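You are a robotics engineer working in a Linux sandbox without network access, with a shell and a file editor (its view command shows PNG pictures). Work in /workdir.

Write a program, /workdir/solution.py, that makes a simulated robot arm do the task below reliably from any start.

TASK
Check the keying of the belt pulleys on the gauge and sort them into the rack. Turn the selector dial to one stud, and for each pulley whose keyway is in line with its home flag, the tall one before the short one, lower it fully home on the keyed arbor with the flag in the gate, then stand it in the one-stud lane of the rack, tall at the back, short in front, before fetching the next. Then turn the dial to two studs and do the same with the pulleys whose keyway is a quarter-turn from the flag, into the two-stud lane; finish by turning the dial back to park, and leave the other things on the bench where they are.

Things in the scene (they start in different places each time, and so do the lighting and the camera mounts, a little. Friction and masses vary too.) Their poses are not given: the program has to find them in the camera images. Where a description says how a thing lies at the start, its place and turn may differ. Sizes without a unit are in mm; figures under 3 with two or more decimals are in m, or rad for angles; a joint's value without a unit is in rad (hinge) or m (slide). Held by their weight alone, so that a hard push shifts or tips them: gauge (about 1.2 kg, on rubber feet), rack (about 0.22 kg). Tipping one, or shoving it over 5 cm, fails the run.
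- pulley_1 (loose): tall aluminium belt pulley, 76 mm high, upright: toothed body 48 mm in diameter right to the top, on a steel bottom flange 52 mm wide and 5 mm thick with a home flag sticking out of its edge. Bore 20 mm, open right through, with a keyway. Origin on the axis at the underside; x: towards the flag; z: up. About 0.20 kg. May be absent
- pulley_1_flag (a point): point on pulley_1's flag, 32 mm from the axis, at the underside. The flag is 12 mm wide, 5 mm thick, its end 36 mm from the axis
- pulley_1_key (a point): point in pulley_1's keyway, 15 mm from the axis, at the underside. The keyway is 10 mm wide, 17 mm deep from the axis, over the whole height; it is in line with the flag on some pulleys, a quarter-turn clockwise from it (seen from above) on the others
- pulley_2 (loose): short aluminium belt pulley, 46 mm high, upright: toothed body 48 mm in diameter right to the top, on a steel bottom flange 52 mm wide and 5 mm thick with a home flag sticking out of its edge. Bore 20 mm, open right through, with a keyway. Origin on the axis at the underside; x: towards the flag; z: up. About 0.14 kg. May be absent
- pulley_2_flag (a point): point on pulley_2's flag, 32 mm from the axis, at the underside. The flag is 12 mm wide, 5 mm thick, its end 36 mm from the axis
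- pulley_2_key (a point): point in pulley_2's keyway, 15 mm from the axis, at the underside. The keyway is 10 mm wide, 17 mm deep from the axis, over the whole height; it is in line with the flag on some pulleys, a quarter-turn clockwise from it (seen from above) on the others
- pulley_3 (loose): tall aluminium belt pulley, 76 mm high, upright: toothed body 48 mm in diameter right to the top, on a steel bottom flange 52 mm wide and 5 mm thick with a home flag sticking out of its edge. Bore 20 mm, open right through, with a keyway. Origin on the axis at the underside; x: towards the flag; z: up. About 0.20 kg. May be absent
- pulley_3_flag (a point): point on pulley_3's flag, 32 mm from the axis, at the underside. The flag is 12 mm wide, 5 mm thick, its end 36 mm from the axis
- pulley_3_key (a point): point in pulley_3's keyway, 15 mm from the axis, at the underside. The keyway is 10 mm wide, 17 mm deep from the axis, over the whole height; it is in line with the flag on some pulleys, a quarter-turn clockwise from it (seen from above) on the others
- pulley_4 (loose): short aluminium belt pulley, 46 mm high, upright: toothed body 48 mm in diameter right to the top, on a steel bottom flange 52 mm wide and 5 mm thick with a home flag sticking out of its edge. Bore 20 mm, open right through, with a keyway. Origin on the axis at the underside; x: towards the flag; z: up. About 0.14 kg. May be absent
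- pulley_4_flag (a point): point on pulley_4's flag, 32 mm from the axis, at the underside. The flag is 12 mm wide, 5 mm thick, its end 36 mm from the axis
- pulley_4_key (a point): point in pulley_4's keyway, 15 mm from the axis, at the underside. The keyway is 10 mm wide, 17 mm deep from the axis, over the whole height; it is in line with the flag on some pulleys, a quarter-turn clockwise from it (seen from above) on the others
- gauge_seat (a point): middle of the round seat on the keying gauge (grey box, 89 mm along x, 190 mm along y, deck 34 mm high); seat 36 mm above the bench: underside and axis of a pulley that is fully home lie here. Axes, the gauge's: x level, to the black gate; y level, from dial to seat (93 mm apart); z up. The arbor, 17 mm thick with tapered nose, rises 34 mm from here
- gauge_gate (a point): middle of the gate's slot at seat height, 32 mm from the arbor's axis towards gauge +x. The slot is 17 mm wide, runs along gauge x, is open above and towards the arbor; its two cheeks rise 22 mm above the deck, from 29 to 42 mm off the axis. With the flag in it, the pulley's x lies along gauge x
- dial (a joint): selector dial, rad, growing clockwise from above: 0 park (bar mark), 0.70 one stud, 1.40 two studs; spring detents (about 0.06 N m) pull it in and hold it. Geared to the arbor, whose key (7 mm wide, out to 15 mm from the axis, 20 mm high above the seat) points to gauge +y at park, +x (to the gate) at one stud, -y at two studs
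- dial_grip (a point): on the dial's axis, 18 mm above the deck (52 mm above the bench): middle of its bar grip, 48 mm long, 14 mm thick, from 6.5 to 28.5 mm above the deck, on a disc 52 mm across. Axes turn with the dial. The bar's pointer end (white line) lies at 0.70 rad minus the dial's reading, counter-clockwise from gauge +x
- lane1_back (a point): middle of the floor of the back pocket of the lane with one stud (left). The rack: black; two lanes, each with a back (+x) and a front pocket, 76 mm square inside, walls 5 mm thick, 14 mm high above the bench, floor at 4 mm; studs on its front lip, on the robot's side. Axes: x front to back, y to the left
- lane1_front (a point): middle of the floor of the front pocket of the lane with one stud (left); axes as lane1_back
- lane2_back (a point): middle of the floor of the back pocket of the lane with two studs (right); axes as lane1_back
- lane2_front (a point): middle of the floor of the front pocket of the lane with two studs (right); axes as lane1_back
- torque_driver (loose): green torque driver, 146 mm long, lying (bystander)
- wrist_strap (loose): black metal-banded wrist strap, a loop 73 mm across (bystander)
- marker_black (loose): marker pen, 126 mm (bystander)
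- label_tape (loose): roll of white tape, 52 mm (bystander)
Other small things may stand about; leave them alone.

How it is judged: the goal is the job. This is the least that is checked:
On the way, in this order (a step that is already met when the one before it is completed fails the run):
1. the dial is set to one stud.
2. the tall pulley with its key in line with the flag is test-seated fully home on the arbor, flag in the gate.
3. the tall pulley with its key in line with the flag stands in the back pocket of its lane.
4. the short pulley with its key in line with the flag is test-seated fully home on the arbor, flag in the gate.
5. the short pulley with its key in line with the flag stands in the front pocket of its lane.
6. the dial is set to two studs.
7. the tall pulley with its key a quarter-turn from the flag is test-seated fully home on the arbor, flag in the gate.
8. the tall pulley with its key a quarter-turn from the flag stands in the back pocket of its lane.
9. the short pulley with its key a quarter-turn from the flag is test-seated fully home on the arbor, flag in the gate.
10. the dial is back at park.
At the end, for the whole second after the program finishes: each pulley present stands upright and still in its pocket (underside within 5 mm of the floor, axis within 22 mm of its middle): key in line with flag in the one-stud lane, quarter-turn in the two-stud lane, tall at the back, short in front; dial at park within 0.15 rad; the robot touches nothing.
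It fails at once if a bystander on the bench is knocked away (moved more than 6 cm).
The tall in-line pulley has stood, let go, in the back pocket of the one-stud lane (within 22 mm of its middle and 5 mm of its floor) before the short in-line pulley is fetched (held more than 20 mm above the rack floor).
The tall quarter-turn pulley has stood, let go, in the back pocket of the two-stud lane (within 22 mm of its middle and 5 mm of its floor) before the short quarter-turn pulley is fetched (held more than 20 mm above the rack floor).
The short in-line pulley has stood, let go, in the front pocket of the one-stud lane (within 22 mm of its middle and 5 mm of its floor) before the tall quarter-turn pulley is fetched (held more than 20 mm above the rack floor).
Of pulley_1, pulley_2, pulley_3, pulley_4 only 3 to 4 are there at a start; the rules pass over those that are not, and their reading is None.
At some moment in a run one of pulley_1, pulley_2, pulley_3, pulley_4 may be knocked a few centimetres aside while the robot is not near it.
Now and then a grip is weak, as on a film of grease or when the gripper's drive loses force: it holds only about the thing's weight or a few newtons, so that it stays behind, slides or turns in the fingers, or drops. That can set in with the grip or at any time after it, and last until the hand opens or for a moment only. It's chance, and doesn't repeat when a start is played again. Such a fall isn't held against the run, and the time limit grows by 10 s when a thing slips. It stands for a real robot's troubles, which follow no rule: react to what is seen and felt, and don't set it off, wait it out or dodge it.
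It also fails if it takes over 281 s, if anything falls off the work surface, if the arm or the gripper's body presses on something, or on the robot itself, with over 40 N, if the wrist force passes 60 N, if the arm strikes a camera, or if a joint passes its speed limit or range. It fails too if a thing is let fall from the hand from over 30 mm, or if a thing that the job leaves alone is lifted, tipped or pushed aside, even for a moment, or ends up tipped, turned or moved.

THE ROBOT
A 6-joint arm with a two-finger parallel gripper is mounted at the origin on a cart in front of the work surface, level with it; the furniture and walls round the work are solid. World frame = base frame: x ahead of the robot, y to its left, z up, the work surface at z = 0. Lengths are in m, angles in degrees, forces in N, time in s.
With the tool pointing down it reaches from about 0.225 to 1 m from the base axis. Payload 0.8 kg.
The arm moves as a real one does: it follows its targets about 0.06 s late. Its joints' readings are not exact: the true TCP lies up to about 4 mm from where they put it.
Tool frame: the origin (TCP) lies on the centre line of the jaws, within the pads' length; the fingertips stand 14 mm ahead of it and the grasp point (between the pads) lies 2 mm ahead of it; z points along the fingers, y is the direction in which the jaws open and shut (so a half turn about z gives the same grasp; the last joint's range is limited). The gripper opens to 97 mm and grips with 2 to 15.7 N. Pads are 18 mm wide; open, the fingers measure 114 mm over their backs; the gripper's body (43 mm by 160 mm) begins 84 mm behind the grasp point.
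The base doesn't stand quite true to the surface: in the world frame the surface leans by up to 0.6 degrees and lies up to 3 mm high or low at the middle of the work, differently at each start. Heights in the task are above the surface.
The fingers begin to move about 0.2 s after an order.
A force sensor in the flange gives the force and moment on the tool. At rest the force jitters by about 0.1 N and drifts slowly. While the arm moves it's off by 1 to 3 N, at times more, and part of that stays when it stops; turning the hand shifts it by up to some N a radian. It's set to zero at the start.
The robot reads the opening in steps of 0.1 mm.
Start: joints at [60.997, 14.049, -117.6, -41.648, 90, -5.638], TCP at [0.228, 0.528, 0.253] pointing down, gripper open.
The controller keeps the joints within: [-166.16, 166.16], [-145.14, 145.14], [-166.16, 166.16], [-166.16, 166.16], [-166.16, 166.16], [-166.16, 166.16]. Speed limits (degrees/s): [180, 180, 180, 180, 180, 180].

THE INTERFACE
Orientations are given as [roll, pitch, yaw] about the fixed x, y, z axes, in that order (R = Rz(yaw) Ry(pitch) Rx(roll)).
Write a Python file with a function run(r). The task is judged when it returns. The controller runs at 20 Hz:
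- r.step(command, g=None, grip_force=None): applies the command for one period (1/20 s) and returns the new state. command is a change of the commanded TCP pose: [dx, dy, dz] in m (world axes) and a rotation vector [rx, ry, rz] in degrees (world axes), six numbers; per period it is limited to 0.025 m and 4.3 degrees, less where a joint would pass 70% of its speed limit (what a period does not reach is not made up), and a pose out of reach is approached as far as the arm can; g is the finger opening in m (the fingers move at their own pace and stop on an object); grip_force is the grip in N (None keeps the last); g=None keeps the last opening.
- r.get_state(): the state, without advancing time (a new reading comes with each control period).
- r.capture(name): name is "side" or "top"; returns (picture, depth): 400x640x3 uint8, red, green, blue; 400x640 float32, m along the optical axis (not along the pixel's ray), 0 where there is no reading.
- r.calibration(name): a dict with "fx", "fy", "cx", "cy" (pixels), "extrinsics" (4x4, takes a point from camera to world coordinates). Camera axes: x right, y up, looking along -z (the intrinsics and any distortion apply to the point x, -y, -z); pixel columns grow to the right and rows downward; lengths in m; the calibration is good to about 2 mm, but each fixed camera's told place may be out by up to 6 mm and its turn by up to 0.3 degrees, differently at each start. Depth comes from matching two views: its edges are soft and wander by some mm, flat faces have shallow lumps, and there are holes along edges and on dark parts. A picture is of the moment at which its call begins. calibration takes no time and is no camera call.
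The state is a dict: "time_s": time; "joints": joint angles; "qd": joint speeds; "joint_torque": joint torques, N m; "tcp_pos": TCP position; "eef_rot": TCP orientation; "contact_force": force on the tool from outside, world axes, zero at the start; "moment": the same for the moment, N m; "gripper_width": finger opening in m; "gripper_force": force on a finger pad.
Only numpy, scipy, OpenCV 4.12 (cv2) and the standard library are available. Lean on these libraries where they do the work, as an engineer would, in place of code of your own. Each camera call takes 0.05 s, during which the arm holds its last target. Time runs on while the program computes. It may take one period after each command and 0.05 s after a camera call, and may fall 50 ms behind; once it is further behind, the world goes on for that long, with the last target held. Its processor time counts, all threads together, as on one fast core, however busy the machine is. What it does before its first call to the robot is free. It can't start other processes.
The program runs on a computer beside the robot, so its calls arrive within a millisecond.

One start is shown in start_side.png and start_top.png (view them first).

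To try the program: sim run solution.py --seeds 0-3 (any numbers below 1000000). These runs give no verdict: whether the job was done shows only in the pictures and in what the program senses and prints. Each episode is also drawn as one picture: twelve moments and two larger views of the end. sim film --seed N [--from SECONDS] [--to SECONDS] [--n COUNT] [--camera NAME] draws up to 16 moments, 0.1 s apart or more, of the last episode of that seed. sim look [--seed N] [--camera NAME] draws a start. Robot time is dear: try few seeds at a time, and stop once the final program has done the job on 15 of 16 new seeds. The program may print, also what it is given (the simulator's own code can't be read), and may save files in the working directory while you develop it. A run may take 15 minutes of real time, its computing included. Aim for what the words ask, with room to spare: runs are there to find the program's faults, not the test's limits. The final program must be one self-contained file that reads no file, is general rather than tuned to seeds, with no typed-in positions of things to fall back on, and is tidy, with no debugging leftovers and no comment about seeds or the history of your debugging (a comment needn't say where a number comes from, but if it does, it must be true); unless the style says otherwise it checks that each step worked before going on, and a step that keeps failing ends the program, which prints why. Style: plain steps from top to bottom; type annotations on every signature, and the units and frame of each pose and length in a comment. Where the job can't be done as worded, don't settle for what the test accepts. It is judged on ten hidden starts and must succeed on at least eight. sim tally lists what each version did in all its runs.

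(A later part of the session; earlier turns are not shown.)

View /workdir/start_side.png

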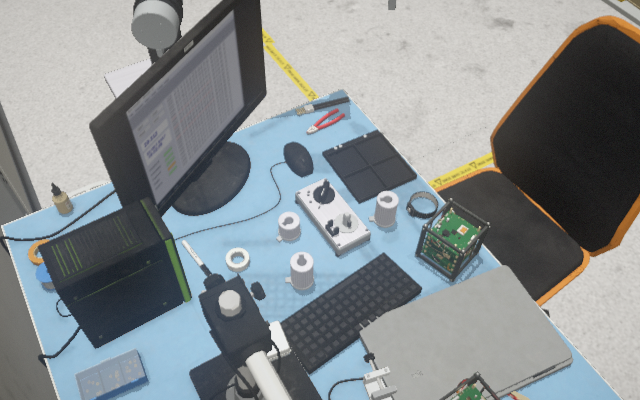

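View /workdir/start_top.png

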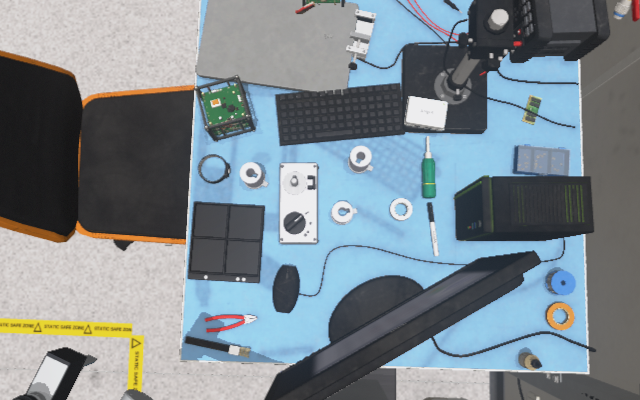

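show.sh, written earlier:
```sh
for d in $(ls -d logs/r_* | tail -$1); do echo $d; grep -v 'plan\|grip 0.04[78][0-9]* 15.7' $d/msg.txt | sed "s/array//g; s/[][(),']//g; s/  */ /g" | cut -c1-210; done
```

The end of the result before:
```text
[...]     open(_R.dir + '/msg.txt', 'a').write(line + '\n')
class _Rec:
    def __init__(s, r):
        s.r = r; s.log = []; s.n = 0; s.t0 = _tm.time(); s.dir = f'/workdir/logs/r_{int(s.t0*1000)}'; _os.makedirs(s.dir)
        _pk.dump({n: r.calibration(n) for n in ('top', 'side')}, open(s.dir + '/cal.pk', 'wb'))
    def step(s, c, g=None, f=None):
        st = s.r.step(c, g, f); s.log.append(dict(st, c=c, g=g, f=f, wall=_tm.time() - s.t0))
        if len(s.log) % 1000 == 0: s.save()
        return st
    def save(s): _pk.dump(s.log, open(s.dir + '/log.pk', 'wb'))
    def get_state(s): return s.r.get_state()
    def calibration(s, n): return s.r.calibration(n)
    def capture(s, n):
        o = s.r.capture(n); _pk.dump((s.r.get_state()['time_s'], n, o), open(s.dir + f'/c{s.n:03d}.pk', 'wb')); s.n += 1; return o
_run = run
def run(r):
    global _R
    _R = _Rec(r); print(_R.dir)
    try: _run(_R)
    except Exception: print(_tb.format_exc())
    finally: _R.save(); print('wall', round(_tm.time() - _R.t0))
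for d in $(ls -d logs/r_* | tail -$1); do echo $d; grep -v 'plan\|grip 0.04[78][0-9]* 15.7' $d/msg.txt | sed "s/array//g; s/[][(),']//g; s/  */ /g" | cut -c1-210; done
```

```bash
cd /workdir && cat part1.py part2.py tail.py > devsol.py && time sim run devsol.py --seeds 203-206; bash show.sh 4
```

```text
seed 203: ran (105.24 s, 3.54 s of it while the program computed)
  peaks (forces smoothed over 0.04 s; joint_speed as a share of its limit): {'wrist_N': 16.34, 'joint_speed': 0.59}
  printed:
    /workdir/logs/r_1799234902286
    The tall in-line pulley is tested and racked.
    The short in-line pulley is tested and racked.
    The tall quarter-turn pulley is tested and racked.
    The short quarter-turn pulley was not felt to go home.
    The short quarter-turn pulley is not racked yet.
    The short quarter-turn pulley is tested and racked.
    Done: every pulley is tested and racked, and the dial is at park.
    wall 399
seed 204: ran (97.44 s, 4.04 s of it while the program computed)
  peaks (forces smoothed over 0.04 s; joint_speed as a share of its limit): {'wrist_N': 16.14, 'joint_speed': 0.55}
  printed:
    /workdir/logs/r_1799234904514
    The tall in-line pulley is tested and racked.
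    The short in-line pulley is tested and racked.
    The tall quarter-turn pulley is tested and racked.
    The short quarter-turn pulley is tested and racked.
    Done: every pulley is tested and racked, and the dial is at park.
    wall 349
seed 205: ran (92.17 s, 3.97 s of it while the program computed)
  peaks (forces smoothed over 0.04 s; joint_speed as a share of its limit): {'wrist_N': 17.9, 'joint_speed': 0.59}
  printed:
    /workdir/logs/r_1799234904037
    The short in-line pulley is not racked yet.
    The short in-line pulley is tested and racked.
    The tall quarter-turn pulley was not felt to go home.
    The tall quarter-turn pulley is not racked yet.
    The tall quarter-turn pulley is tested and racked.
    The short quarter-turn pulley is tested and racked.
    Done: every pulley is tested and racked, and the dial is at park.
    wall 324
seed 206: ran (103.97 s, 4.22 s of it while the program computed)
  peaks (forces smoothed over 0.04 s; joint_speed as a share of its limit): {'wrist_N': 15.62, 'joint_speed': 0.59}
  printed:
    /workdir/logs/r_1799234904554
    The tall in-line pulley is tested and racked.
    The short in-line pulley is tested and racked.
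    The tall quarter-turn pulley is tested and racked.
    The grip on the short quarter-turn pulley gave way.
    The short quarter-turn pulley is not racked yet.
    The short quarter-turn pulley is tested and racked.
    Done: every pulley is tested and racked, and the dial is at park.
    wall 388
seed 203 drawn, picture: /workdir/pics/film_64_203.png
seed 204 drawn, picture: /workdir/pics/film_64_204.png
seed 205 drawn, picture: /workdir/pics/film_64_205.png
seed 206 drawn, picture: /workdir/pics/film_64_206.png
4 run
logs/r_1799234902286
 0.7 13 rack -0.17 -0.19 0.94 0.25 0.82
 3.5 22 sight 0.9014752507209778 0.1835861885923178
 5.2 27 calibrated 0.1 -6.8 1.2
 9.4 38 twist 0.014039000000000001 -3.9 -3.5 11. 
 12.0 49 look dial 0.7 gauge 668.2 146.2 -92.9 short in 591.1 29.2 0.0 53 1 tall qua 648.7 255.9 0.0 25 1 short qu 692.7 -65.8 0.0 28 1 tall in- 699.1 34.6 0.0 -29 1
 15.9 58 grip 0.047571 15.5 -0.2 0.1 0.3
 20.0 76 press 0.6 0.6 -0.5 0.0 -1.3 -0. 7. 0.047571
 25.6 102 set down 548.8 352.3 61.5 -14 1.3 0.7 -2.5 -1.9 -1. 9.2 0.047571
 27.6 113 look dial 0.7 gauge 668.2 146.2 -92.9 short in 591.1 29.2 0.0 53 1 tall qua 648.7 255.9 0.0 25 1 short qu 650.8 -72.6 0.0 32 1 tall in- 547.7 355.7 0.004 -40 1
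 36.1 139 press -1.9 -0.9 -1.2 2.5 -1.7 0.5 6.7 0.048783
 43.1 168 set down 464.2 349.9 38.6 54 0.6 0.9 -3.4 0.3 0.1 3.6 0.048581
 45.2 177 look dial 0.7 gauge 668.2 146.2 -92.9 short in 463.2 352.3 0.004 142 1 tall qua 648.7 255.9 0.0 25 1 short qu 650.8 -72.6 0.0 32 1 tall in- 547.8 355.7 0.004 -40 1
 49.8 188 twist 0.013938 2.6 0.4 -3.9
 52.4 199 look dial 1.4 gauge 669.1 146.2 -93. short in 463.3 352.3 0.004 142 1 tall qua 648.7 255.9 0.0 25 1 short qu 650.8 -72.6 0.0 33 1 tall in- 547.8 355.7 0.004 -40 1
 59.6 224 press -0.8 -1.6 0.5 0.0 -1.9 0.6 5.6 0.048682
 64.7 242 set down 545.2 271.6 63. 22 0.9 1.1 -1. -1.5 -0.5 7.1 0.048682
 67.0 252 look dial 1.4 gauge 668.6 145.7 -93.1 short in 463.3 352.3 0.004 142 1 tall qua 545.8 274.1 0.004 49 1 short qu 650.8 -72.6 0.0 33 1 tall in- 547.8 355.7 0.004 -40 1
 75.8 289 blocked -1.6 -1.7 22.7 0.0 -0.2 1.5 6.2 0.047571
 77.1 293 blocked -3.4 -3.2 22.6 4.0 -2. -1.5 9.6 0.047571
 78.5 299 blocked -6.6 -2.3 21.2 -4.0 -0.5 1.9 7.1 0.047571
 80.1 304 blocked -10.8 -3.1 20.6 8.0 -0. 0.1 4.4 0.047571
 82.6 313 press -10.8 -3.8 3.9 13.2 -2.9 -1. 5.3 0.047571
 85.3 325 look dial 1.4 gauge 662.2 141.7 -93.8 short in 463.3 352.3 0.004 142 1 tall qua 545.8 274.1 0.004 50 1 short qu 660. 142.9 0.036 6 1 tall in- 547.8 355.8 0.004 -39 1
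 93.1 352 set down 464.3 272. 41.2 13 1. 1.2 -0.8 -1.7 -0.5 9.8 0.047874
 95.4 365 look dial 1.4 gauge 662.2 141.8 -93.8 short in 463.3 352.3 0.004 143 1 tall qua 545.8 274.1 0.004 49 1 short qu 465.5 275.2 0.004 48 1 tall in- 547.7 355.7 0.004 -39 1
 100.9 385 twist 0.014039000000000001 -6.1 -2.9 13. 
 103.9 399 look dial 0.0 gauge 662.2 141.8 -93.7 short in 463.3 352.3 0.004 143 1 tall qua 545.8 274.1 0.004 49 1 short qu 465.5 275.2 0.004 48 1 tall in- 547.7 355.7 0.004 -39 1
logs/r_1799234904037
 1.1 14 rack -0.15 -0.07 1.0 -0.02 0.86
 4.0 22 sight 0.7351848483085632 0.2194132542768784
 6.1 27 calibrated -0.1 0.3 -4.1
 10.3 38 twist 0.014039000000000001 -4.6 -2.1 11. 
 13.1 48 look dial 0.7 gauge 661. 141.5 -92.3 tall qua 654.8 241. 0.0 1 1 short in 691.9 -78.4 0.0 6 1 short qu 711.2 20.8 0.0 -30 1
 19.8 71 look dial 0.7 gauge 661. 141.5 -92.3 tall qua 654.8 241. 0.0 1 1 short in 723. -113. 0.0 0 1 short qu 711.2 20.8 0.0 -30 1
 29.2 100 press 0.4 0.5 0.8 0.0 -2.1 0.8 5.6 0.047571
 34.9 124 set down 477.7 339.8 42.8 -15 0.6 0.8 0.8 -2. -1.3 8.9 0.047571
 37.0 136 look dial 0.7 gauge 661. 141.5 -92.3 tall qua 654.8 241. 0.0 1 1 short in 477.1 342.3 0.004 -45 1 short qu 711.2 20.8 0.0 -30 1
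 42.2 149 twist 0.013938 3.3 -0.3 -4.2
 44.9 159 look dial 1.4 gauge 662.1 141.5 -92.5 tall qua 654.8 241. 0.0 1 1 short in 477.1 342.3 0.004 -45 1 short qu 711.1 20.8 0.0 -30 1
 52.5 185 press -0.9 0.3 5. 0.4 1.2 0. 8.6 0.047874
 56.5 202 look dial 1.4 gauge 662.1 141.3 -92.5 tall qua 662.3 143.5 0.036 2 1 short in 477.1 342.3 0.004 -45 1 short qu 711.7 20.6 0.0 -30 1
 64.5 228 set down 553.1 256. 64.2 14 1.1 0.8 0.2 -1. -1. 7.9 0.047975000000000004
 66.8 238 look dial 1.4 gauge 662.1 141.5 -92.5 tall qua 553.2 257.1 0.004 45 1 short in 477.1 342.3 0.004 -45 1 short qu 711.1 20.8 0.0 -30 1
 74.9 264 press -0.2 -0.3 0.3 0.0 -5. -1.5 9.6 0.048076
 80.4 286 set down 471.7 259.1 41.9 42 0.6 0.9 -0.1 -2.1 -0.9 9.9 0.047975000000000004
 82.6 298 look dial 1.4 gauge 662.1 141.5 -92.5 tall qua 553.2 257.1 0.004 45 1 short in 477.1 342.4 0.004 -45 1 short qu 472.8 260.5 0.004 45 1
 88.1 312 twist 0.014039000000000001 -7.2 1.2 13.8
 90.9 324 look dial 0.0 gauge 662.2 141.4 -92.5 tall qua 553.2 257.1 0.004 45 1 short in 477.1 342.3 0.004 -45 1 short qu 472.8 260.5 0.004 45 1
logs/r_1799234904514
 1.1 14 rack -0.25 -0.27 0.97 0.12 0.87
 4.0 22 sight 0.7873712182044983 0.04067794962530818
 6.5 28 calibrated -4.1 3.3 -9.3
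 10.6 38 twist 0.014039000000000001 -2.9 -3.3 11.9
 13.3 49 look dial 0.7 gauge 667.5 141. -86.3 short qu 606.5 27.2 0.0 -29 1 tall qua 655.4 230.1 0.0 12 1 short in 689.9 26.2 0.0 -16 1 tall in- 692.2 -77.6 0.0 -13 1
 21.6 73 blocked 0.1 1.2 22.2 0.0 -1.9 2. 13.6 0.047975000000000004
 23.1 77 blocked -2.4 2.6 22. 4.0 -2.1 -0.4 13.7 0.047975000000000004
 24.7 82 press -3.3 1.1 2.6 1.2 -1.2 0.2 6.3 0.047874
 29.9 104 set down 555.4 337.3 66.5 -38 1. 0.9 2.5 -2. -2.2 10.7 0.047874
 32.5 116 rack 0.99 0.01 -0.16 0.14 0.84
 32.7 117 look dial 0.7 gauge 665.7 140.7 -86.3 short qu 606.5 27.2 0.0 -29 1 tall qua 655.4 230.1 0.0 12 1 short in 689.9 26.2 0.0 -16 1 tall in- 571.8 317.5 0.004 -43 1
 40.8 148 press -0. 0.4 0.2 0.0 -7.7 0.7 11.2 0.047975000000000004
 46.5 170 set down 484.2 338.4 42.1 33 0.4 1.4 0.1 -0.9 -1. 7.7 0.047975000000000004
 48.6 180 look dial 0.7 gauge 665.4 140.7 -86.3 short qu 606.5 27.2 0.0 -29 1 tall qua 655.4 230.1 0.0 12 1 short in 486.2 336.7 0.004 30 1 tall in- 572. 317.4 0.004 -41 1
 53.2 193 twist 0.013938 -5.3 0.9 3. 
 55.9 205 look dial 1.4 gauge 667.8 140.8 -86.5 short qu 606.5 27.2 0.0 -28 1 tall qua 655.4 230.1 0.0 12 1 short in 486.2 336.7 0.004 30 1 tall in- 571.9 317.5 0.004 -41 1
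 63.1 226 press 0.9 0.4 -0.3 0.1 -2.8 -1. 8.1 0.048884000000000004
 68.2 243 set down 552.6 245.4 63.2 19 1.2 0.8 -0.8 -1.1 0.1 6.9 0.048884000000000004
 70.5 252 look dial 1.4 gauge 667.8 140.8 -86.5 short qu 606.5 27.2 0.0 -28 1 tall qua 553.6 244.1 0.004 33 1 short in 486.1 336.8 0.004 30 1 tall in- 571.9 317.4 0.004 -40 1
 78.6 279 press 0.3 0.6 -0.2 0.0 -0.9 -0.2 4. 0.048278
 84.1 302 set down 472.1 258.5 42.4 31 1. 1.4 0.4 -1.8 -0.5 13.1 0.048278
 86.3 313 look dial 1.4 gauge 667.8 140.8 -86.5 short qu 473.7 257.4 0.004 32 1 tall qua 553.6 244.1 0.004 33 1 short in 486.1 336.8 0.004 30 1 tall in- 571.8 317.4 0.004 -39 1
 93.4 335 twist 0.014039000000000001 -6.9 0.7 11.7
 96.1 349 look dial 0.0 gauge 669.3 140.4 -86.4 short qu 473.7 257.4 0.004 32 1 tall qua 553.6 244.1 0.004 33 1 short in 486. 336.8 0.004 30 1 tall in- 571.8 317.5 0.004 -43 1
logs/r_1799234904554
 1.2 15 rack -0.23 0.5 0.98 -0.11 0.82
 4.0 23 sight 0.6163113713264465 0.052561611547381475
 6.3 28 calibrated 1. 3.2 -5.2
 10.6 37 twist 0.013938 3.8 -1.7 -0.9
 13.2 49 look dial 0.7 gauge 651.5 148.3 -93.3 tall qua 575. 3.9 0.0 -37 1 short in 651.9 282.4 0.0 -29 1 short qu 687.2 11.5 0.0 44 1 tall in- 701.6 -77.2 0.0 -5 1
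 22.2 74 press 0.6 0.6 0.2 0.0 -3.6 0.3 9.4 0.048581
 27.5 95 set down 558.2 344.2 62.9 -34 0.8 0.8 -1.1 -1.4 -0.8 6.6 0.04848
 29.6 107 look dial 0.7 gauge 651.5 148.3 -93.3 tall qua 575. 3.9 0.0 -37 1 short in 651.9 282.4 0.0 -29 1 short qu 687.2 11.5 0.0 44 1 tall in- 557.4 345.4 0.004 -38 1
 36.8 131 press -0.3 -0. -0.3 0.0 -7.1 -2. 11.9 0.048783
 42.6 152 set down 477.3 340. 40.1 -28 0.7 0.7 -1.9 -2.2 -0.5 10.1 0.048783
 44.6 163 look dial 0.7 gauge 651.5 148.3 -93.3 tall qua 575. 3.9 0.0 -37 1 short in 478.3 340.7 0.004 -42 1 short qu 687.2 11.5 0.0 44 1 tall in- 557.4 345.4 0.004 -38 1
 50.0 177 twist 0.013938 3.8 -0.2 -2.8
 52.6 187 look dial 1.4 gauge 651.4 148.3 -93.4 tall qua 575. 3.9 0.0 -37 1 short in 478.3 340.7 0.004 -42 1 short qu 687.2 11.5 0.0 44 1 tall in- 557.4 345.4 0.004 -38 1
 61.0 211 press 0.5 0.7 0.1 0.0 -1.2 -0.1 6.7 0.047874
 66.1 228 set down 562.3 262.7 62.7 13 1.2 0.9 -1.3 -2.7 -0.6 12.7 0.047874
 68.3 243 look dial 1.4 gauge 650. 148.6 -93.3 tall qua 541.9 258.1 0.004 -36 1 short in 475.3 341.1 0.004 -44 1 short qu 687.2 11.5 0.0 44 1 tall in- 554.9 343. 0.004 -42 1
 73.5 267 set down 686.8 12.2 31.1 -45 -0.4 0.7 -6.9 0.1 0.1 1.7 0.047975000000000004
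 76.8 283 look dial 1.4 gauge 650. 148.6 -93.3 tall qua 541.9 258.1 0.004 -36 1 short in 475.3 341.1 0.004 -44 1 short qu 688.5 12.6 0.0 47 1 tall in- 554.9 343. 0.004 -42 1
 84.6 314 blocked 0. 0.3 22.2 0.0 -1.1 0.8 8.2 0.048177
 86.4 321 press -1.8 0.4 3. 2.5 -1.5 -2.9 7.4 0.048177
 91.7 338 set down 471.1 259.7 43.5 -30 0.9 0.9 1.5 -2.7 -1.1 11.9 0.048278
 94.2 351 look dial 1.4 gauge 648. 148.2 -93.6 tall qua 541.9 258.1 0.004 -35 1 short in 475.3 341.1 0.004 -44 1 short qu 471.7 261. 0.004 42 1 tall in- 554.9 343. 0.004 -41 1
 99.9 373 twist 0.013938 -6.8 -3.9 13.7
 102.7 388 look dial 0.0 gauge 648. 148.3 -93.7 tall qua 541.9 258.1 0.004 -35 1 short in 475.3 341.1 0.004 -44 1 short qu 471.7 261. 0.004 42 1 tall in- 554.9 343. 0.004 -41 1

real	7m5.185s
user	0m0.067s
sys	0m0.028s
```

```bash
cd /workdir && cat sh.py; python3 sh.py logs/r_1799234902286 69 84 2 | cut -c1-200; grep plan logs/r_1799234902286/msg.txt
```

```bash
cd /workdir && sim film --seed 203 --from 70 --to 84 --n 12 --camera side
```

```text
import pickle,glob,numpy as np,sys
np.set_printoptions(suppress=True,linewidth=200)
d=sys.argv[1]; L=pickle.load(open(d+'/log.pk','rb')); t0,t1=map(float,sys.argv[2:4]); k=int(sys.argv[4]) if len(sys.argv)>4 else 1
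for a,s in list(zip(L,L[1:]))[::k]:
    if t0<s['time_s']<t1: print(round(s['time_s'],2),(s['tcp_pos']*1000).round(1),s['eef_rot'].round(1),s['contact_force'].round(1),round(s['gripper_width']*1000,1),round(s['gripper_force'],1),(np.array(s['c'][:3])*1000).round(2),round(s['wall']-a['wall'],1))
69.03 [661.5  37.6 170. ] [-180.    28.3   -8.2] [0.5 2.9 2. ] 68.0 0.0 [ -0.13 -16.25  -0.39] 0.1
69.13 [660.9   5.9 169.2] [-180.    30.   -10.1] [-1.2  4.2  1. ] 68.0 0.0 [ -0.78 -14.27  -0.35] 0.1
69.23 [659.2 -21.7 168.5] [-180.    31.6  -11.7] [-0.9  3.8  2.1] 68.0 0.0 [ -1.13 -11.97  -0.3 ] 0.1
69.33 [656.9 -44.5 167.9] [-180.    32.8  -13. ] [0.8 3.  0.8] 68.0 0.0 [-1.2  -9.37 -0.23] 0.1
69.43 [654.6 -62.2 167.4] [-180.    33.8  -14. ] [-0.9  4.2  1.4] 68.0 0.0 [-0.99 -6.49 -0.17] 0.1
69.53 [653.3 -74.2 165.5] [-180.    34.3  -14.7] [0.6 4.1 3.5] 68.0 0.0 [-0.54 -3.32 -5.41] 0.1
69.63 [655.1 -79.9 155.4] [-180.    34.2  -15. ] [-0.1  3.3  2.6] 68.0 0.0 [ 0.   -0.16 -9.8 ] 0.1
69.73 [656.2 -80.4 135. ] [-179.9   34.2  -15. ] [-0.5  5.   3.2] 68.0 0.0 [  0.03  -0.01 -11.51] 0.2
69.83 [655.4 -80.2 110.9] [-180.    34.4  -15. ] [-0.9  4.6  1.7] 68.0 0.0 [  0.03  -0.   -10.44] 0.1
69.93 [654.7 -80.1  90.3] [-180.    34.5  -15. ] [-0.8  4.2  0.3] 68.0 0.0 [ 0.02 -0.   -6.61] 0.1
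70.03 [653.5 -79.8  78.4] [-180.    34.7  -15. ] [-1.1  3.6  1.5] 68.0 0.0 [ 0.   -0.   -0.51] 0.1
70.13 [653.  -79.7  77. ] [-180.    34.8  -15. ] [-0.4  4.   2.1] 68.0 0.0 [0. 0. 0.] 0.1
70.23 [652.9 -79.8  76.9] [180.   34.7 -15. ] [-0.3  4.   2.1] 68.0 0.0 [0. 0. 0.] 0.1
70.33 [652.3 -79.6  76.4] [-180.    34.8  -15. ] [-0.8  4.1  2.2] 68.0 0.0 [ 0.01 -0.   -2.5 ] 0.1
70.43 [653.1 -79.8  75.2] [-180.    34.5  -15. ] [-0.6  4.2  1.7] 68.0 0.0 [ 0.01 -0.   -2.5 ] 0.2
70.53 [653.  -79.8  70.6] [-180.    34.5  -15. ] [-0.6  4.7  1.9] 68.0 0.0 [ 0.01 -0.   -2.5 ] 0.2
70.63 [652.4 -79.7  64.4] [-180.    34.6  -15. ] [-0.7  4.5  2.7] 68.0 0.0 [ 0.01 -0.   -2.5 ] 0.2
70.73 [652.1 -79.6  58.6] [-180.    34.7  -15. ] [0.2 4.1 2.1] 68.0 0.0 [ 0.01 -0.   -2.5 ] 0.2
70.83 [652.1 -79.6  53.1] [-180.    34.7  -15. ] [-1.   4.   1.9] 68.0 0.0 [ 0.01 -0.   -2.5 ] 0.2
70.93 [652.1 -79.6  48. ] [-180.    34.7  -15. ] [-0.4  4.2  1.7] 68.0 0.0 [ 0.01 -0.   -2.5 ] 0.1
71.03 [652.1 -79.6  42.9] [-180.    34.7  -15. ] [-0.5  4.8  1.8] 68.0 0.0 [ 0.01 -0.   -2.5 ] 0.1
71.13 [651.6 -79.5  39.2] [-180.    34.8  -15. ] [-0.7  4.1  1.9] 68.0 0.0 [0. 0. 0.] 0.1
71.23 [651.6 -79.5  39. ] [-180.    34.8  -15. ] [-0.7  4.5  2. ] 68.0 0.0 [0. 0. 0.] 0.1
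71.33 [651.6 -79.6  39.1] [180.   34.8 -15. ] [-0.8  4.1  2.2] 64.7 0.0 [0. 0. 0.] 0.2
71.43 [651.6 -79.6  39. ] [180.   34.8 -15. ] [-1.   4.6  1.9] 51.9 0.1 [0. 0. 0.] 0.1
71.53 [651.5 -79.7  39. ] [179.9  34.8 -15. ] [-0.7  4.4  1.7] 48.8 15.7 [0. 0. 0.] 0.1
71.63 [651.5 -79.7  39. ] [179.9  34.8 -15. ] [-0.7  4.1  1.7] 48.8 15.7 [-0.    0.    1.38] 0.1
71.73 [650.3 -79.5  40.3] [179.9  35.1 -15. ] [-0.1  4.1 -0.7] 48.8 15.7 [-0.02  0.    5.92] 0.1
71.83 [648.  -79.   51.9] [179.9  35.4 -15. ] [-0.2  3.7 -0.8] 48.8 15.7 [-0.02  0.    8.77] 0.1
71.93 [647.3 -78.8  71.7] [179.9  35.4 -15. ] [-1.3  4.   0.3] 48.8 15.7 [-0.03  0.    9.95] 0.1
72.03 [648.1 -79.   93. ] [179.9  35.2 -15. ] [-0.8  3.2 -0.2] 48.8 15.7 [-0.03  0.    9.44] 0.1
72.13 [648.6 -79.1 111.8] [179.9  35.1 -15. ] [-1.3  3.8  1.5] 48.8 15.7 [-0.02  0.    7.26] 0.1
72.23 [649.7 -79.3 125.9] [179.9  34.9 -15. ] [-1.2  3.7 -0.2] 48.8 15.7 [-0.01  0.    3.4 ] 0.1
72.33 [651.1 -79.6 131.9] [180.   34.7 -15. ] [-0.3  4.2  0.8] 48.8 15.7 [0.26 1.05 0.  ] 0.1
72.43 [651.7 -76.4 132.1] [-180.    34.8  -15.8] [-1.   3.2 -0.9] 48.8 15.7 [1.17 4.83 0.  ] 0.1
72.53 [654.4 -65.3 132.9] [-180.    34.8  -17.7] [-0.3  2.7 -0.9] 48.8 15.7 [1.76 7.96 0.  ] 0.1
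72.63 [657.9 -48.  133.6] [-180.    34.8  -20.4] [-1.3  3.9 -0.4] 48.8 15.7 [ 1.98 10.42  0.  ] 0.1
72.73 [663.5 -26.4 134.6] [-179.9   34.6  -23.8] [-0.8  3.8 -0.3] 48.8 15.7 [ 1.88 12.21 -0.  ] 0.1
72.83 [670.1  -1.7 135.7] [-179.8   34.4  -27.6] [1.  3.8 0.2] 48.8 15.7 [ 1.51 13.29 -0.  ] 0.1
72.93 [673.   25.3 134. ] [-179.8   34.5  -31.7] [ 0.2  4.1 -0.6] 48.8 15.7 [ 0.98 13.62 -0.  ] 0.1
73.03 [674.4  52.6 133.2] [-179.8   34.6  -35.9] [ 0.7  5.4 -0.4] 48.8 15.7 [ 0.41 13.17 -0.01] 0.1
73.13 [674.9  78.6 133.2] [-179.8   34.6  -39.7] [1.1 4.9 1.4] 48.8 15.7 [-0.09 11.93 -0.01] 0.1
73.23 [674.5 101.8 133.2] [-179.8   34.6  -43.1] [1.1 6.1 1.2] 48.8 15.7 [-0.4   9.88 -0.01] 0.1
73.33 [673.4 120.4 133.2] [-179.8   34.6  -45.8] [0.2 4.9 0.8] 48.8 15.7 [-0.46  7.04 -0.  ] 0.1
73.43 [672.3 133.1 133.1] [-179.8   34.6  -47.6] [0.9 5.4 0.6] 48.8 15.7 [-0.28  3.41 -0.  ] 0.1
73.53 [671.4 138.2 132.9] [-179.8   34.7  -48.4] [0.6 5.4 0.7] 48.8 15.7 [-0.    0.01 -0.  ] 0.1
73.63 [670.8 138.4 132.5] [-179.8   34.7  -48.5] [1.  5.4 0.3] 48.8 15.7 [0. 0. 0.] 0.2
73.73 [670.3 138.4 132.3] [-179.9   34.7  -48.5] [1.5 5.2 0.4] 48.8 15.7 [0. 0. 0.] 0.1
73.83 [669.9 138.4 132.1] [-179.9   34.7  -48.5] [1.3 5.2 0.4] 48.8 15.7 [ 0.01 -0.   -2.  ] 0.2
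73.93 [670.3 138.5 131.6] [-179.6   34.5  -48.4] [ 1.9  5.  -0.2] 47.8 15.9 [ 0.01 -0.   -2.  ] 0.2
74.03 [670.6 138.5 129.5] [-179.4   34.4  -48.3] [1.1 5.6 0.9] 47.6 15.7 [ 0.01 -0.   -2.  ] 0.2
74.13 [670.2 138.5 124. ] [-179.6   34.5  -48.4] [1.4 5.4 1.4] 47.6 15.7 [ 0.01 -0.   -2.  ] 0.1
74.23 [669.6 138.5 118. ] [-179.7   34.6  -48.5] [1.7 5.3 0.4] 47.6 15.7 [ 0.01 -0.   -2.  ] 0.1
74.33 [669.4 138.5 112.8] [-179.8   34.7  -48.5] [0.9 5.5 0.6] 47.6 15.7 [ 0.01 -0.   -2.  ] 0.1
74.43 [669.2 138.5 108.9] [-179.9   34.8  -48.6] [0.3 4.8 0.8] 47.6 15.7 [-0.01 -0.   -1.  ] 0.1
74.53 [669.2 138.4 107. ] [-179.9   34.7  -48.6] [-0.5  2.8  2.6] 47.6 15.7 [-0.09 -0.09 -0.82] 0.1
74.63 [668.9 138.3 105.9] [-180.    34.7  -48.6] [-0.8  1.5  4.2] 47.6 15.7 [-0.22 -0.32 -0.47] 0.2
74.73 [668.4 138.2 105.3] [-180.    34.7  -48.6] [-0.3  1.5  3.7] 47.6 15.7 [-0.23 -0.41 -0.17] 0.2
74.83 [668.  138.2 104.9] [-180.    34.7  -48.6] [-0.3  1.4  3.5] 47.6 15.7 [-0.17 -0.38 -0.15] 0.3
74.93 [667.4 137.9 104.3] [-179.9   34.7  -48.5] [0.8 3.  1.6] 47.6 15.7 [-0.1  -0.31 -0.91] 0.2
75.03 [667.3 137.4 102.5] [-179.9   34.8  -48.4] [1.3 4.6 1.4] 47.6 15.7 [-0.03 -0.1  -1.  ] 0.2
75.13 [667.2 137.1 100.3] [-179.9   34.8  -48.4] [1.1 5.4 1.5] 47.6 15.7 [ 0. -0. -1.] 0.1
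75.23 [667.4 136.8  98.4] [-179.8   34.8  -48.5] [0.6 5.9 4. ] 47.6 15.7 [ 0. -0. -1.] 0.2
75.33 [667.9 136.7  98.1] [-179.7   34.8  -48.4] [-0.1  6.   6.5] 47.6 15.7 [-0.1   0.04  0.2 ] 0.1
75.43 [668.  136.6  98.1] [-179.7   34.8  -48.5] [0.4 6.8 6.2] 47.6 15.7 [-0.09  0.08  0.2 ] 0.1
75.53 [668.  136.5  98.1] [-179.7   34.8  -48.5] [0.5 6.5 6.1] 47.6 15.7 [-0.05  0.08  0.2 ] 0.1
75.63 [668.  136.4  98.1] [-179.7   34.8  -48.5] [1.  6.8 6. ] 47.6 15.7 [-0.04  0.07  0.2 ] 0.1
75.73 [667.6 136.4  97.8] [-179.8   34.8  -48.5] [1.4 6.8 6.2] 47.6 15.7 [-0.02  0.05  0.2 ] 0.1
75.83 [667.6 136.4  97.8] [-179.8   34.8  -48.5] [1.4 6.8 6.5] 47.6 15.7 [-0.    0.07  0.2 ] 0.1
75.93 [667.2 136.2  97.8] [-179.9   34.8  -48.5] [2.4 5.8 6.7] 47.6 15.7 [-0.    0.    1.03] 0.3
76.03 [665.6 135.5  98.4] [179.7  34.9 -48.6] [1.8 5.6 2.1] 47.6 15.7 [0.01 0.01 0.47] 0.1
76.13 [663.3 133.6  98.7] [179.8  35.1 -46.7] [ 4.4  8.1 -0.8] 47.7 15.7 [0.02 0.02 0.  ] 0.2
76.23 [663.6 132.3 100.2] [179.7  35.1 -45.3] [1.7 7.3 0.6] 47.6 15.7 [ 0.13  0.24 -1.  ] 0.1
76.33 [664.1 132.5 100.6] [179.7  34.9 -45.1] [0.8 5.1 0.2] 47.6 15.7 [ 0. -0. -1.] 0.2
76.43 [665.  133.4  99.7] [179.8  34.8 -44.9] [0.7 4.9 0.6] 47.6 15.7 [-0.03 -0.   -1.  ] 0.1
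76.53 [665.8 134.5  97.8] [179.9  34.8 -44.8] [-3.6  4.3 10.5] 47.6 15.7 [-0.04 -0.   -1.  ] 0.2
76.63 [666.2 134.8  97.7] [179.9  34.7 -44.8] [-5.6  3.  13.3] 47.6 15.7 [-0.58 -0.16  0.2 ] 0.2
76.73 [666.3 134.8  97.7] [179.9  34.7 -44.8] [-6.7  3.  13.3] 47.6 15.7 [-0.57 -0.17  0.2 ] 0.2
76.83 [666.4 134.8  97.7] [180.   34.7 -44.7] [-7.3  2.8 13.6] 47.6 15.7 [-0.58 -0.16  0.2 ] 0.2
76.93 [666.3 134.9  97.6] [-180.    34.7  -44.7] [-6.4  2.6 16.6] 47.6 15.7 [-0.57 -0.18  0.2 ] 0.2
77.03 [666.  134.9  97.7] [-179.8   34.6  -44.6] [-2.2  3.3 11.6] 47.6 15.7 [-0.56 -0.22  0.2 ] 0.2
77.13 [665.6 134.9  97.8] [-179.7   34.5  -44.5] [0.4 4.2 8.4] 47.6 15.7 [-0.    0.    0.47] 0.2
77.23 [665.3 134.9  98.1] [-179.7   34.5  -44.4] [1.6 4.8 3. ] 47.6 15.7 [-0.   -0.    1.03] 0.3
77.33 [663.5 136.2  98.3] [179.9  34.6 -46.3] [2.3 2.9 0.3] 47.6 15.7 [-0.04 -0.04 -0.  ] 0.4
77.43 [662.2 136.4  97.9] [180.   34.5 -50.9] [3.3 2.5 0.6] 47.6 15.7 [-0.01 -0.01 -0.  ] 0.4
77.53 [661.7 136.1  97.7] [-180.    34.6  -52.1] [3.3 3.3 0.3] 47.6 15.7 [ 0.27 -0.21 -1.  ] 0.2
77.63 [662.3 135.9  98. ] [-179.8   34.6  -52.2] [2.2 4.4 0.4] 47.6 15.7 [ 0.04 -0.15 -1.  ] 0.3
77.73 [662.3 135.7  97.8] [-179.7   34.6  -52.2] [1.7 5.2 1.4] 47.6 15.7 [ 0.02 -0.02 -1.  ] 0.3
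77.83 [662.4 135.5  97.6] [-179.5   34.6  -52.2] [0.9 5.3 3.2] 47.6 15.7 [ 0.   -0.   -0.84] 0.1
77.93 [662.8 135.5  96.8] [-179.4   34.7  -52.3] [-0.4  6.9  8.1] 47.6 15.7 [-0.08  0.05  0.2 ] 0.1
78.03 [662.8 135.5  96.6] [-179.4   34.7  -52.3] [-0.5  6.9  8.2] 47.6 15.7 [-0.19  0.14  0.2 ] 0.1
78.13 [662.6 135.6  96.5] [-179.4   34.7  -52.3] [0.4 7.1 8.4] 47.6 15.7 [-0.19  0.14  0.2 ] 0.1
78.23 [662.4 135.7  96.4] [-179.4   34.7  -52.3] [0.9 7.4 7.8] 47.6 15.7 [-0.04  0.15  0.2 ] 0.1
78.33 [662.4 135.7  96.4] [-179.4   34.7  -52.3] [1.2 7.5 7.6] 47.6 15.7 [-0.04  0.16  0.2 ] 0.1
78.43 [662.4 135.7  96.4] [-179.4   34.7  -52.4] [1.1 7.4 7.5] 47.6 15.7 [-0.02  0.14  0.2 ] 0.1
78.53 [662.4 135.7  96.4] [-179.4   34.7  -52.4] [1.  7.3 7.5] 47.6 15.7 [-0.03  0.12  0.2 ] 0.1
78.63 [662.4 135.7  96.4] [-179.5   34.7  -52.4] [1.4 7.3 7.4] 47.6 15.7 [-0.    0.    1.03] 0.1
78.73 [661.3 135.7  96.1] [-179.5   34.9  -52.2] [2.8 7.7 7.3] 47.6 15.7 [0.03 0.02 0.47] 0.1
78.83 [658.2 132.7  96.8] [-179.8   35.   -47.4] [ 3.2  6.6 -1.2] 47.6 15.7 [0.05 0.05 0.  ] 0.2
78.93 [658.7 132.5  97.5] [-180.   35.  -42.] [0.3 6.8 0.6] 47.6 15.7 [0. 0. 0.] 0.2
79.03 [658.8 133.2  96.8] [-179.9   35.   -41.2] [-1.7  6.6  5.5] 47.6 15.7 [-0.15  0.11 -0.59] 0.1
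79.13 [658.5 133.5  96.5] [180.   34.9 -41. ] [-0.7  5.6  5.2] 47.6 15.7 [-0.29  0.08  0.2 ] 0.2
79.23 [658.4 133.9  96.4] [180.   34.8 -40.9] [0.5 4.8 4.3] 47.6 15.7 [-0.13  0.    0.11] 0.1
79.33 [658.7 134.4  96.6] [180.   34.8 -40.8] [0.8 4.3 2.6] 47.6 15.7 [-0.05 -0.04 -0.24] 0.2
79.43 [658.8 134.7  96.5] [180.   34.7 -40.7] [0.7 3.7 3.7] 47.6 15.7 [-0.05 -0.09 -0.75] 0.2
79.53 [658.8 134.9  96. ] [179.9  34.8 -40.7] [-1.2  3.7  6.5] 47.6 15.7 [-0.16 -0.11  0.2 ] 0.2
79.63 [658.9 135.   96. ] [180.   34.7 -40.7] [-1.6  3.5  6.5] 47.6 15.7 [-0.32 -0.2   0.2 ] 0.2
79.73 [659.  135.   96.1] [-180.    34.7  -40.6] [-1.7  3.5  6.3] 47.6 15.7 [-0.27 -0.14  0.2 ] 0.2
79.83 [659.1 135.   96.1] [-179.9   34.7  -40.6] [-2.1  3.6  6.5] 47.6 15.7 [-0.32 -0.16  0.2 ] 0.2
79.93 [659. 135.  96.] [-179.9   34.7  -40.5] [-1.4  3.7  7.8] 47.6 15.7 [-0.38 -0.19  0.2 ] 0.2
80.03 [658.6 135.2  95.7] [-179.8   34.7  -40.4] [-0.4  5.3  8.3] 47.6 15.7 [-0.2  -0.05  0.2 ] 0.2
80.13 [658.5 135.1  95.8] [-179.8   34.7  -40.4] [1.5 5.4 4.7] 47.6 15.7 [-0.04  0.01  0.2 ] 0.2
80.23 [657.9 134.9  96.3] [-179.8   34.7  -40.4] [ 4.2  3.  -0.6] 47.6 15.7 [-0.    0.    1.03] 0.2
80.33 [657.1 134.9  98.2] [-179.9   34.6  -40.6] [ 5.5  2.9 -0.9] 47.6 15.7 [-0.02 -0.02  0.47] 0.2
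80.43 [657.2 136.4  99.9] [-180.    34.5  -45. ] [3.8 2.3 0.1] 47.6 15.7 [-0.06 -0.05 -0.  ] 0.2
80.53 [656.3 136.5 100. ] [-179.8   34.5  -51.9] [ 5.2  2.2 -0.1] 47.6 15.7 [-0.05 -0.03 -0.  ] 0.2
80.63 [655.1 136.5 100.1] [-179.7   34.7  -55.6] [7.1 4.2 0.9] 47.6 15.7 [-0. -0. -0.] 0.2
80.73 [655.2 136.5 100.2] [-179.8   34.7  -56.1] [5.5 4.6 0.5] 47.6 15.7 [ 0.47 -0.07 -1.  ] 0.2
80.83 [655.6 136.  100.4] [-179.8   34.7  -56.2] [3.4 5.1 0.5] 47.6 15.7 [ 0.24 -0.03 -1.  ] 0.2
80.93 [655.9 135.4  98.8] [-179.8   34.7  -56.3] [2.1 5.7 1. ] 47.6 15.6 [ 0.03  0.01 -1.  ] 0.2
81.03 [656.2 135.   95.8] [-179.8   34.8  -56.4] [2.3 6.1 1.1] 47.6 15.6 [ 0. -0. -1.] 0.2
81.13 [656.5 134.8  92.9] [-179.8   34.8  -56.4] [2.6 6.8 1.3] 47.6 15.7 [ 0.04  0.04 -1.  ] 0.2
81.23 [656.8 134.6  90.4] [-179.8   34.9  -56.5] [2.9 7.1 1.7] 47.6 15.7 [ 0.07  0.11 -0.82] 0.2
81.33 [656.9 134.6  88.3] [-179.9   34.9  -56.6] [2.8 6.7 1.7] 47.6 15.7 [ 0.06  0.07 -0.64] 0.2
81.43 [657.1 134.6  86.6] [-179.9   34.9  -56.6] [2.5 6.9 2.2] 47.6 15.7 [ 0.07  0.09 -0.69] 0.2
81.53 [657.2 134.5  85.1] [-179.9   34.9  -56.6] [2.3 6.4 2.9] 47.6 15.7 [ 0.07  0.11 -0.62] 0.2
81.63 [657.3 134.5  83.9] [-179.9   34.9  -56.7] [2.3 5.9 3.1] 47.6 15.7 [ 0.01  0.02 -0.49] 0.2
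81.73 [657.4 134.5  83.1] [-179.9   34.9  -56.7] [1.5 5.8 3.1] 47.6 15.7 [ 0.01  0.03 -0.36] 0.2
81.83 [657.5 134.5  82.4] [-179.9   34.9  -56.7] [0.9 5.7 3.3] 47.6 15.7 [ 0.   -0.   -0.44] 0.2
81.93 [657.5 134.5  81.6] [-180.    34.8  -56.7] [0.7 5.2 3.5] 47.6 15.7 [ 0.   -0.   -0.43] 0.2
82.03 [657.6 134.4  80.8] [-180.    34.8  -56.7] [0.5 5.8 3.7] 47.6 15.7 [-0.02 -0.   -0.32] 0.2
82.13 [657.7 134.4  80.3] [-180.    34.8  -56.6] [0.1 5.6 3.5] 47.6 15.7 [-0.06  0.01 -0.34] 0.2
82.23 [657.8 134.3  79.8] [-179.9   34.8  -56.6] [-0.4  5.7  3.2] 47.6 15.7 [-0.11 -0.01 -0.34] 0.2
82.33 [658.  134.2  79.4] [-179.9   34.7  -56.6] [-1.2  4.8  4.1] 47.6 15.7 [-0.19 -0.   -0.25] 0.2
82.43 [658.1 134.1  79.3] [-179.9   34.7  -56.6] [-2.4  4.7  4.1] 47.6 15.7 [-0.32 -0.07 -0.02] 0.2
82.53 [658.2 134.1  79.3] [-179.8   34.7  -56.6] [-2.8  4.8  2.6] 47.6 15.7 [-0.43 -0.08 -0.27] 0.3
82.63 [658.2 134.1  79.1] [-179.7   34.6  -56.5] [-1.3  4.3  5.6] 47.6 15.7 [-0.39 -0.07  0.02] 0.2
82.73 [658.2 134.2  79. ] [-179.6   34.6  -56.4] [0.2 3.8 7.6] 47.6 15.7 [0. 0. 0.] 0.2
82.83 [658.2 134.2  79. ] [-179.6   34.6  -56.4] [0.3 3.9 7.9] 47.6 15.7 [0. 0. 0.] 0.2
82.93 [657.2 134.2  78.3] [-179.7   34.6  -56.4] [1.3 5.6 1.8] 56.7 0.0 [0. 0. 0.] 0.2
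83.03 [656.3 134.2  77.7] [-179.8   34.7  -56.5] [1.8 5.8 2.1] 66.4 0.0 [0. 0. 0.] 0.2
83.13 [655.3 134.2  77.6] [-180.    34.8  -56.6] [2.  5.3 1. ] 67.8 0.0 [-0.01  0.    5.19] 0.2
83.23 [652.2 134.3  85.9] [179.4  35.1 -56.9] [ 2.   5.7 -0. ] 68.0 0.0 [-0.03  0.    9.73] 0.1
83.33 [649.6 134.4 105.5] [179.2  35.3 -57.1] [1.3 5.1 0.3] 68.0 0.0 [-0.03  0.01 11.49] 0.2
83.43 [650.1 134.4 129.4] [179.3  35.2 -57. ] [1.4 5.2 1.6] 68.0 0.0 [-0.03  0.   10.49] 0.1
83.53 [651.3 134.4 150.4] [179.7  35.  -56.8] [1.5 4.8 2.1] 68.0 0.0 [-0.63  3.77  6.85] 0.1
83.63 [651.8 141.  163.7] [179.8  34.  -56.8] [0.4 3.2 1. ] 68.0 0.0 [-1.53  8.44  0.89] 0.1
83.73 [653.  160.  169.3] [-179.6   32.2  -56. ] [1.9 3.5 2. ] 68.0 0.0 [-2.63 12.32  0.45] 0.1
83.83 [647.1 186.6 169.3] [-179.8   30.   -55.4] [2.3 4.5 1.3] 68.0 0.0 [-3.98 15.38  0.56] 0.1
83.93 [638.2 218.9 170. ] [-179.8   27.3  -54.6] [3.  4.8 1.3] 68.0 0.0 [-5.52 17.6   0.64] 0.1
   5.2 [  28] plan [(array([0.573, 0.149, 0.06 ]), -52, 0, 1.0), (array([0.573, 0.149, 0.06 ]), -92, 0, 1.0)]
  12.1 [  50] plan [(array([0.699, 0.035, 0.06 ]), 0, 0, 1.0), (array([0.668, 0.146, 0.096]), 28, 0, 1.0), (array([0.548, 0.352, 0.064]), -14, 0, 1.0)]
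  27.7 [ 114] plan [(array([0.591, 0.029, 0.038]), -30, 20, 1.0), (array([0.668, 0.146, 0.074]), -84, 20, 1.0), (array([0.464, 0.349, 0.042]), 54, 20, 1.0)]
  45.2 [ 177] plan [(array([0.575, 0.151, 0.06 ]), 87, 0, 1.0), (array([0.575, 0.151, 0.06 ]), 47, 0, 1.0)]
  52.5 [ 200] plan [(array([0.649, 0.256, 0.06 ]), 0, 0, 1.0), (array([0.669, 0.146, 0.096]), -26, 0, 1.0), (array([0.544, 0.271, 0.064]), 22, 0, 1.0)]
  67.3 [ 254] plan [(array([ 0.651, -0.073,  0.038]), -15, 35, 1.0), (array([0.669, 0.146, 0.074]), -49, 35, 1.0), (array([0.463, 0.271, 0.042]), -1, 35, 0.98)]
  85.4 [ 326] plan [(array([0.66 , 0.143, 0.074]), -30, 5, 1.0), (array([0.463, 0.271, 0.042]), 13, 5, 1.0)]
  95.5 [ 365] plan [(array([0.569, 0.148, 0.06 ]), 46, 0, 1.0), (array([0.569, 0.148, 0.06 ]), 126, 0, 1.0)]
```

```text
picture: /workdir/pics/part_1_203.png
```

View /workdir/pics/part_1_203.png

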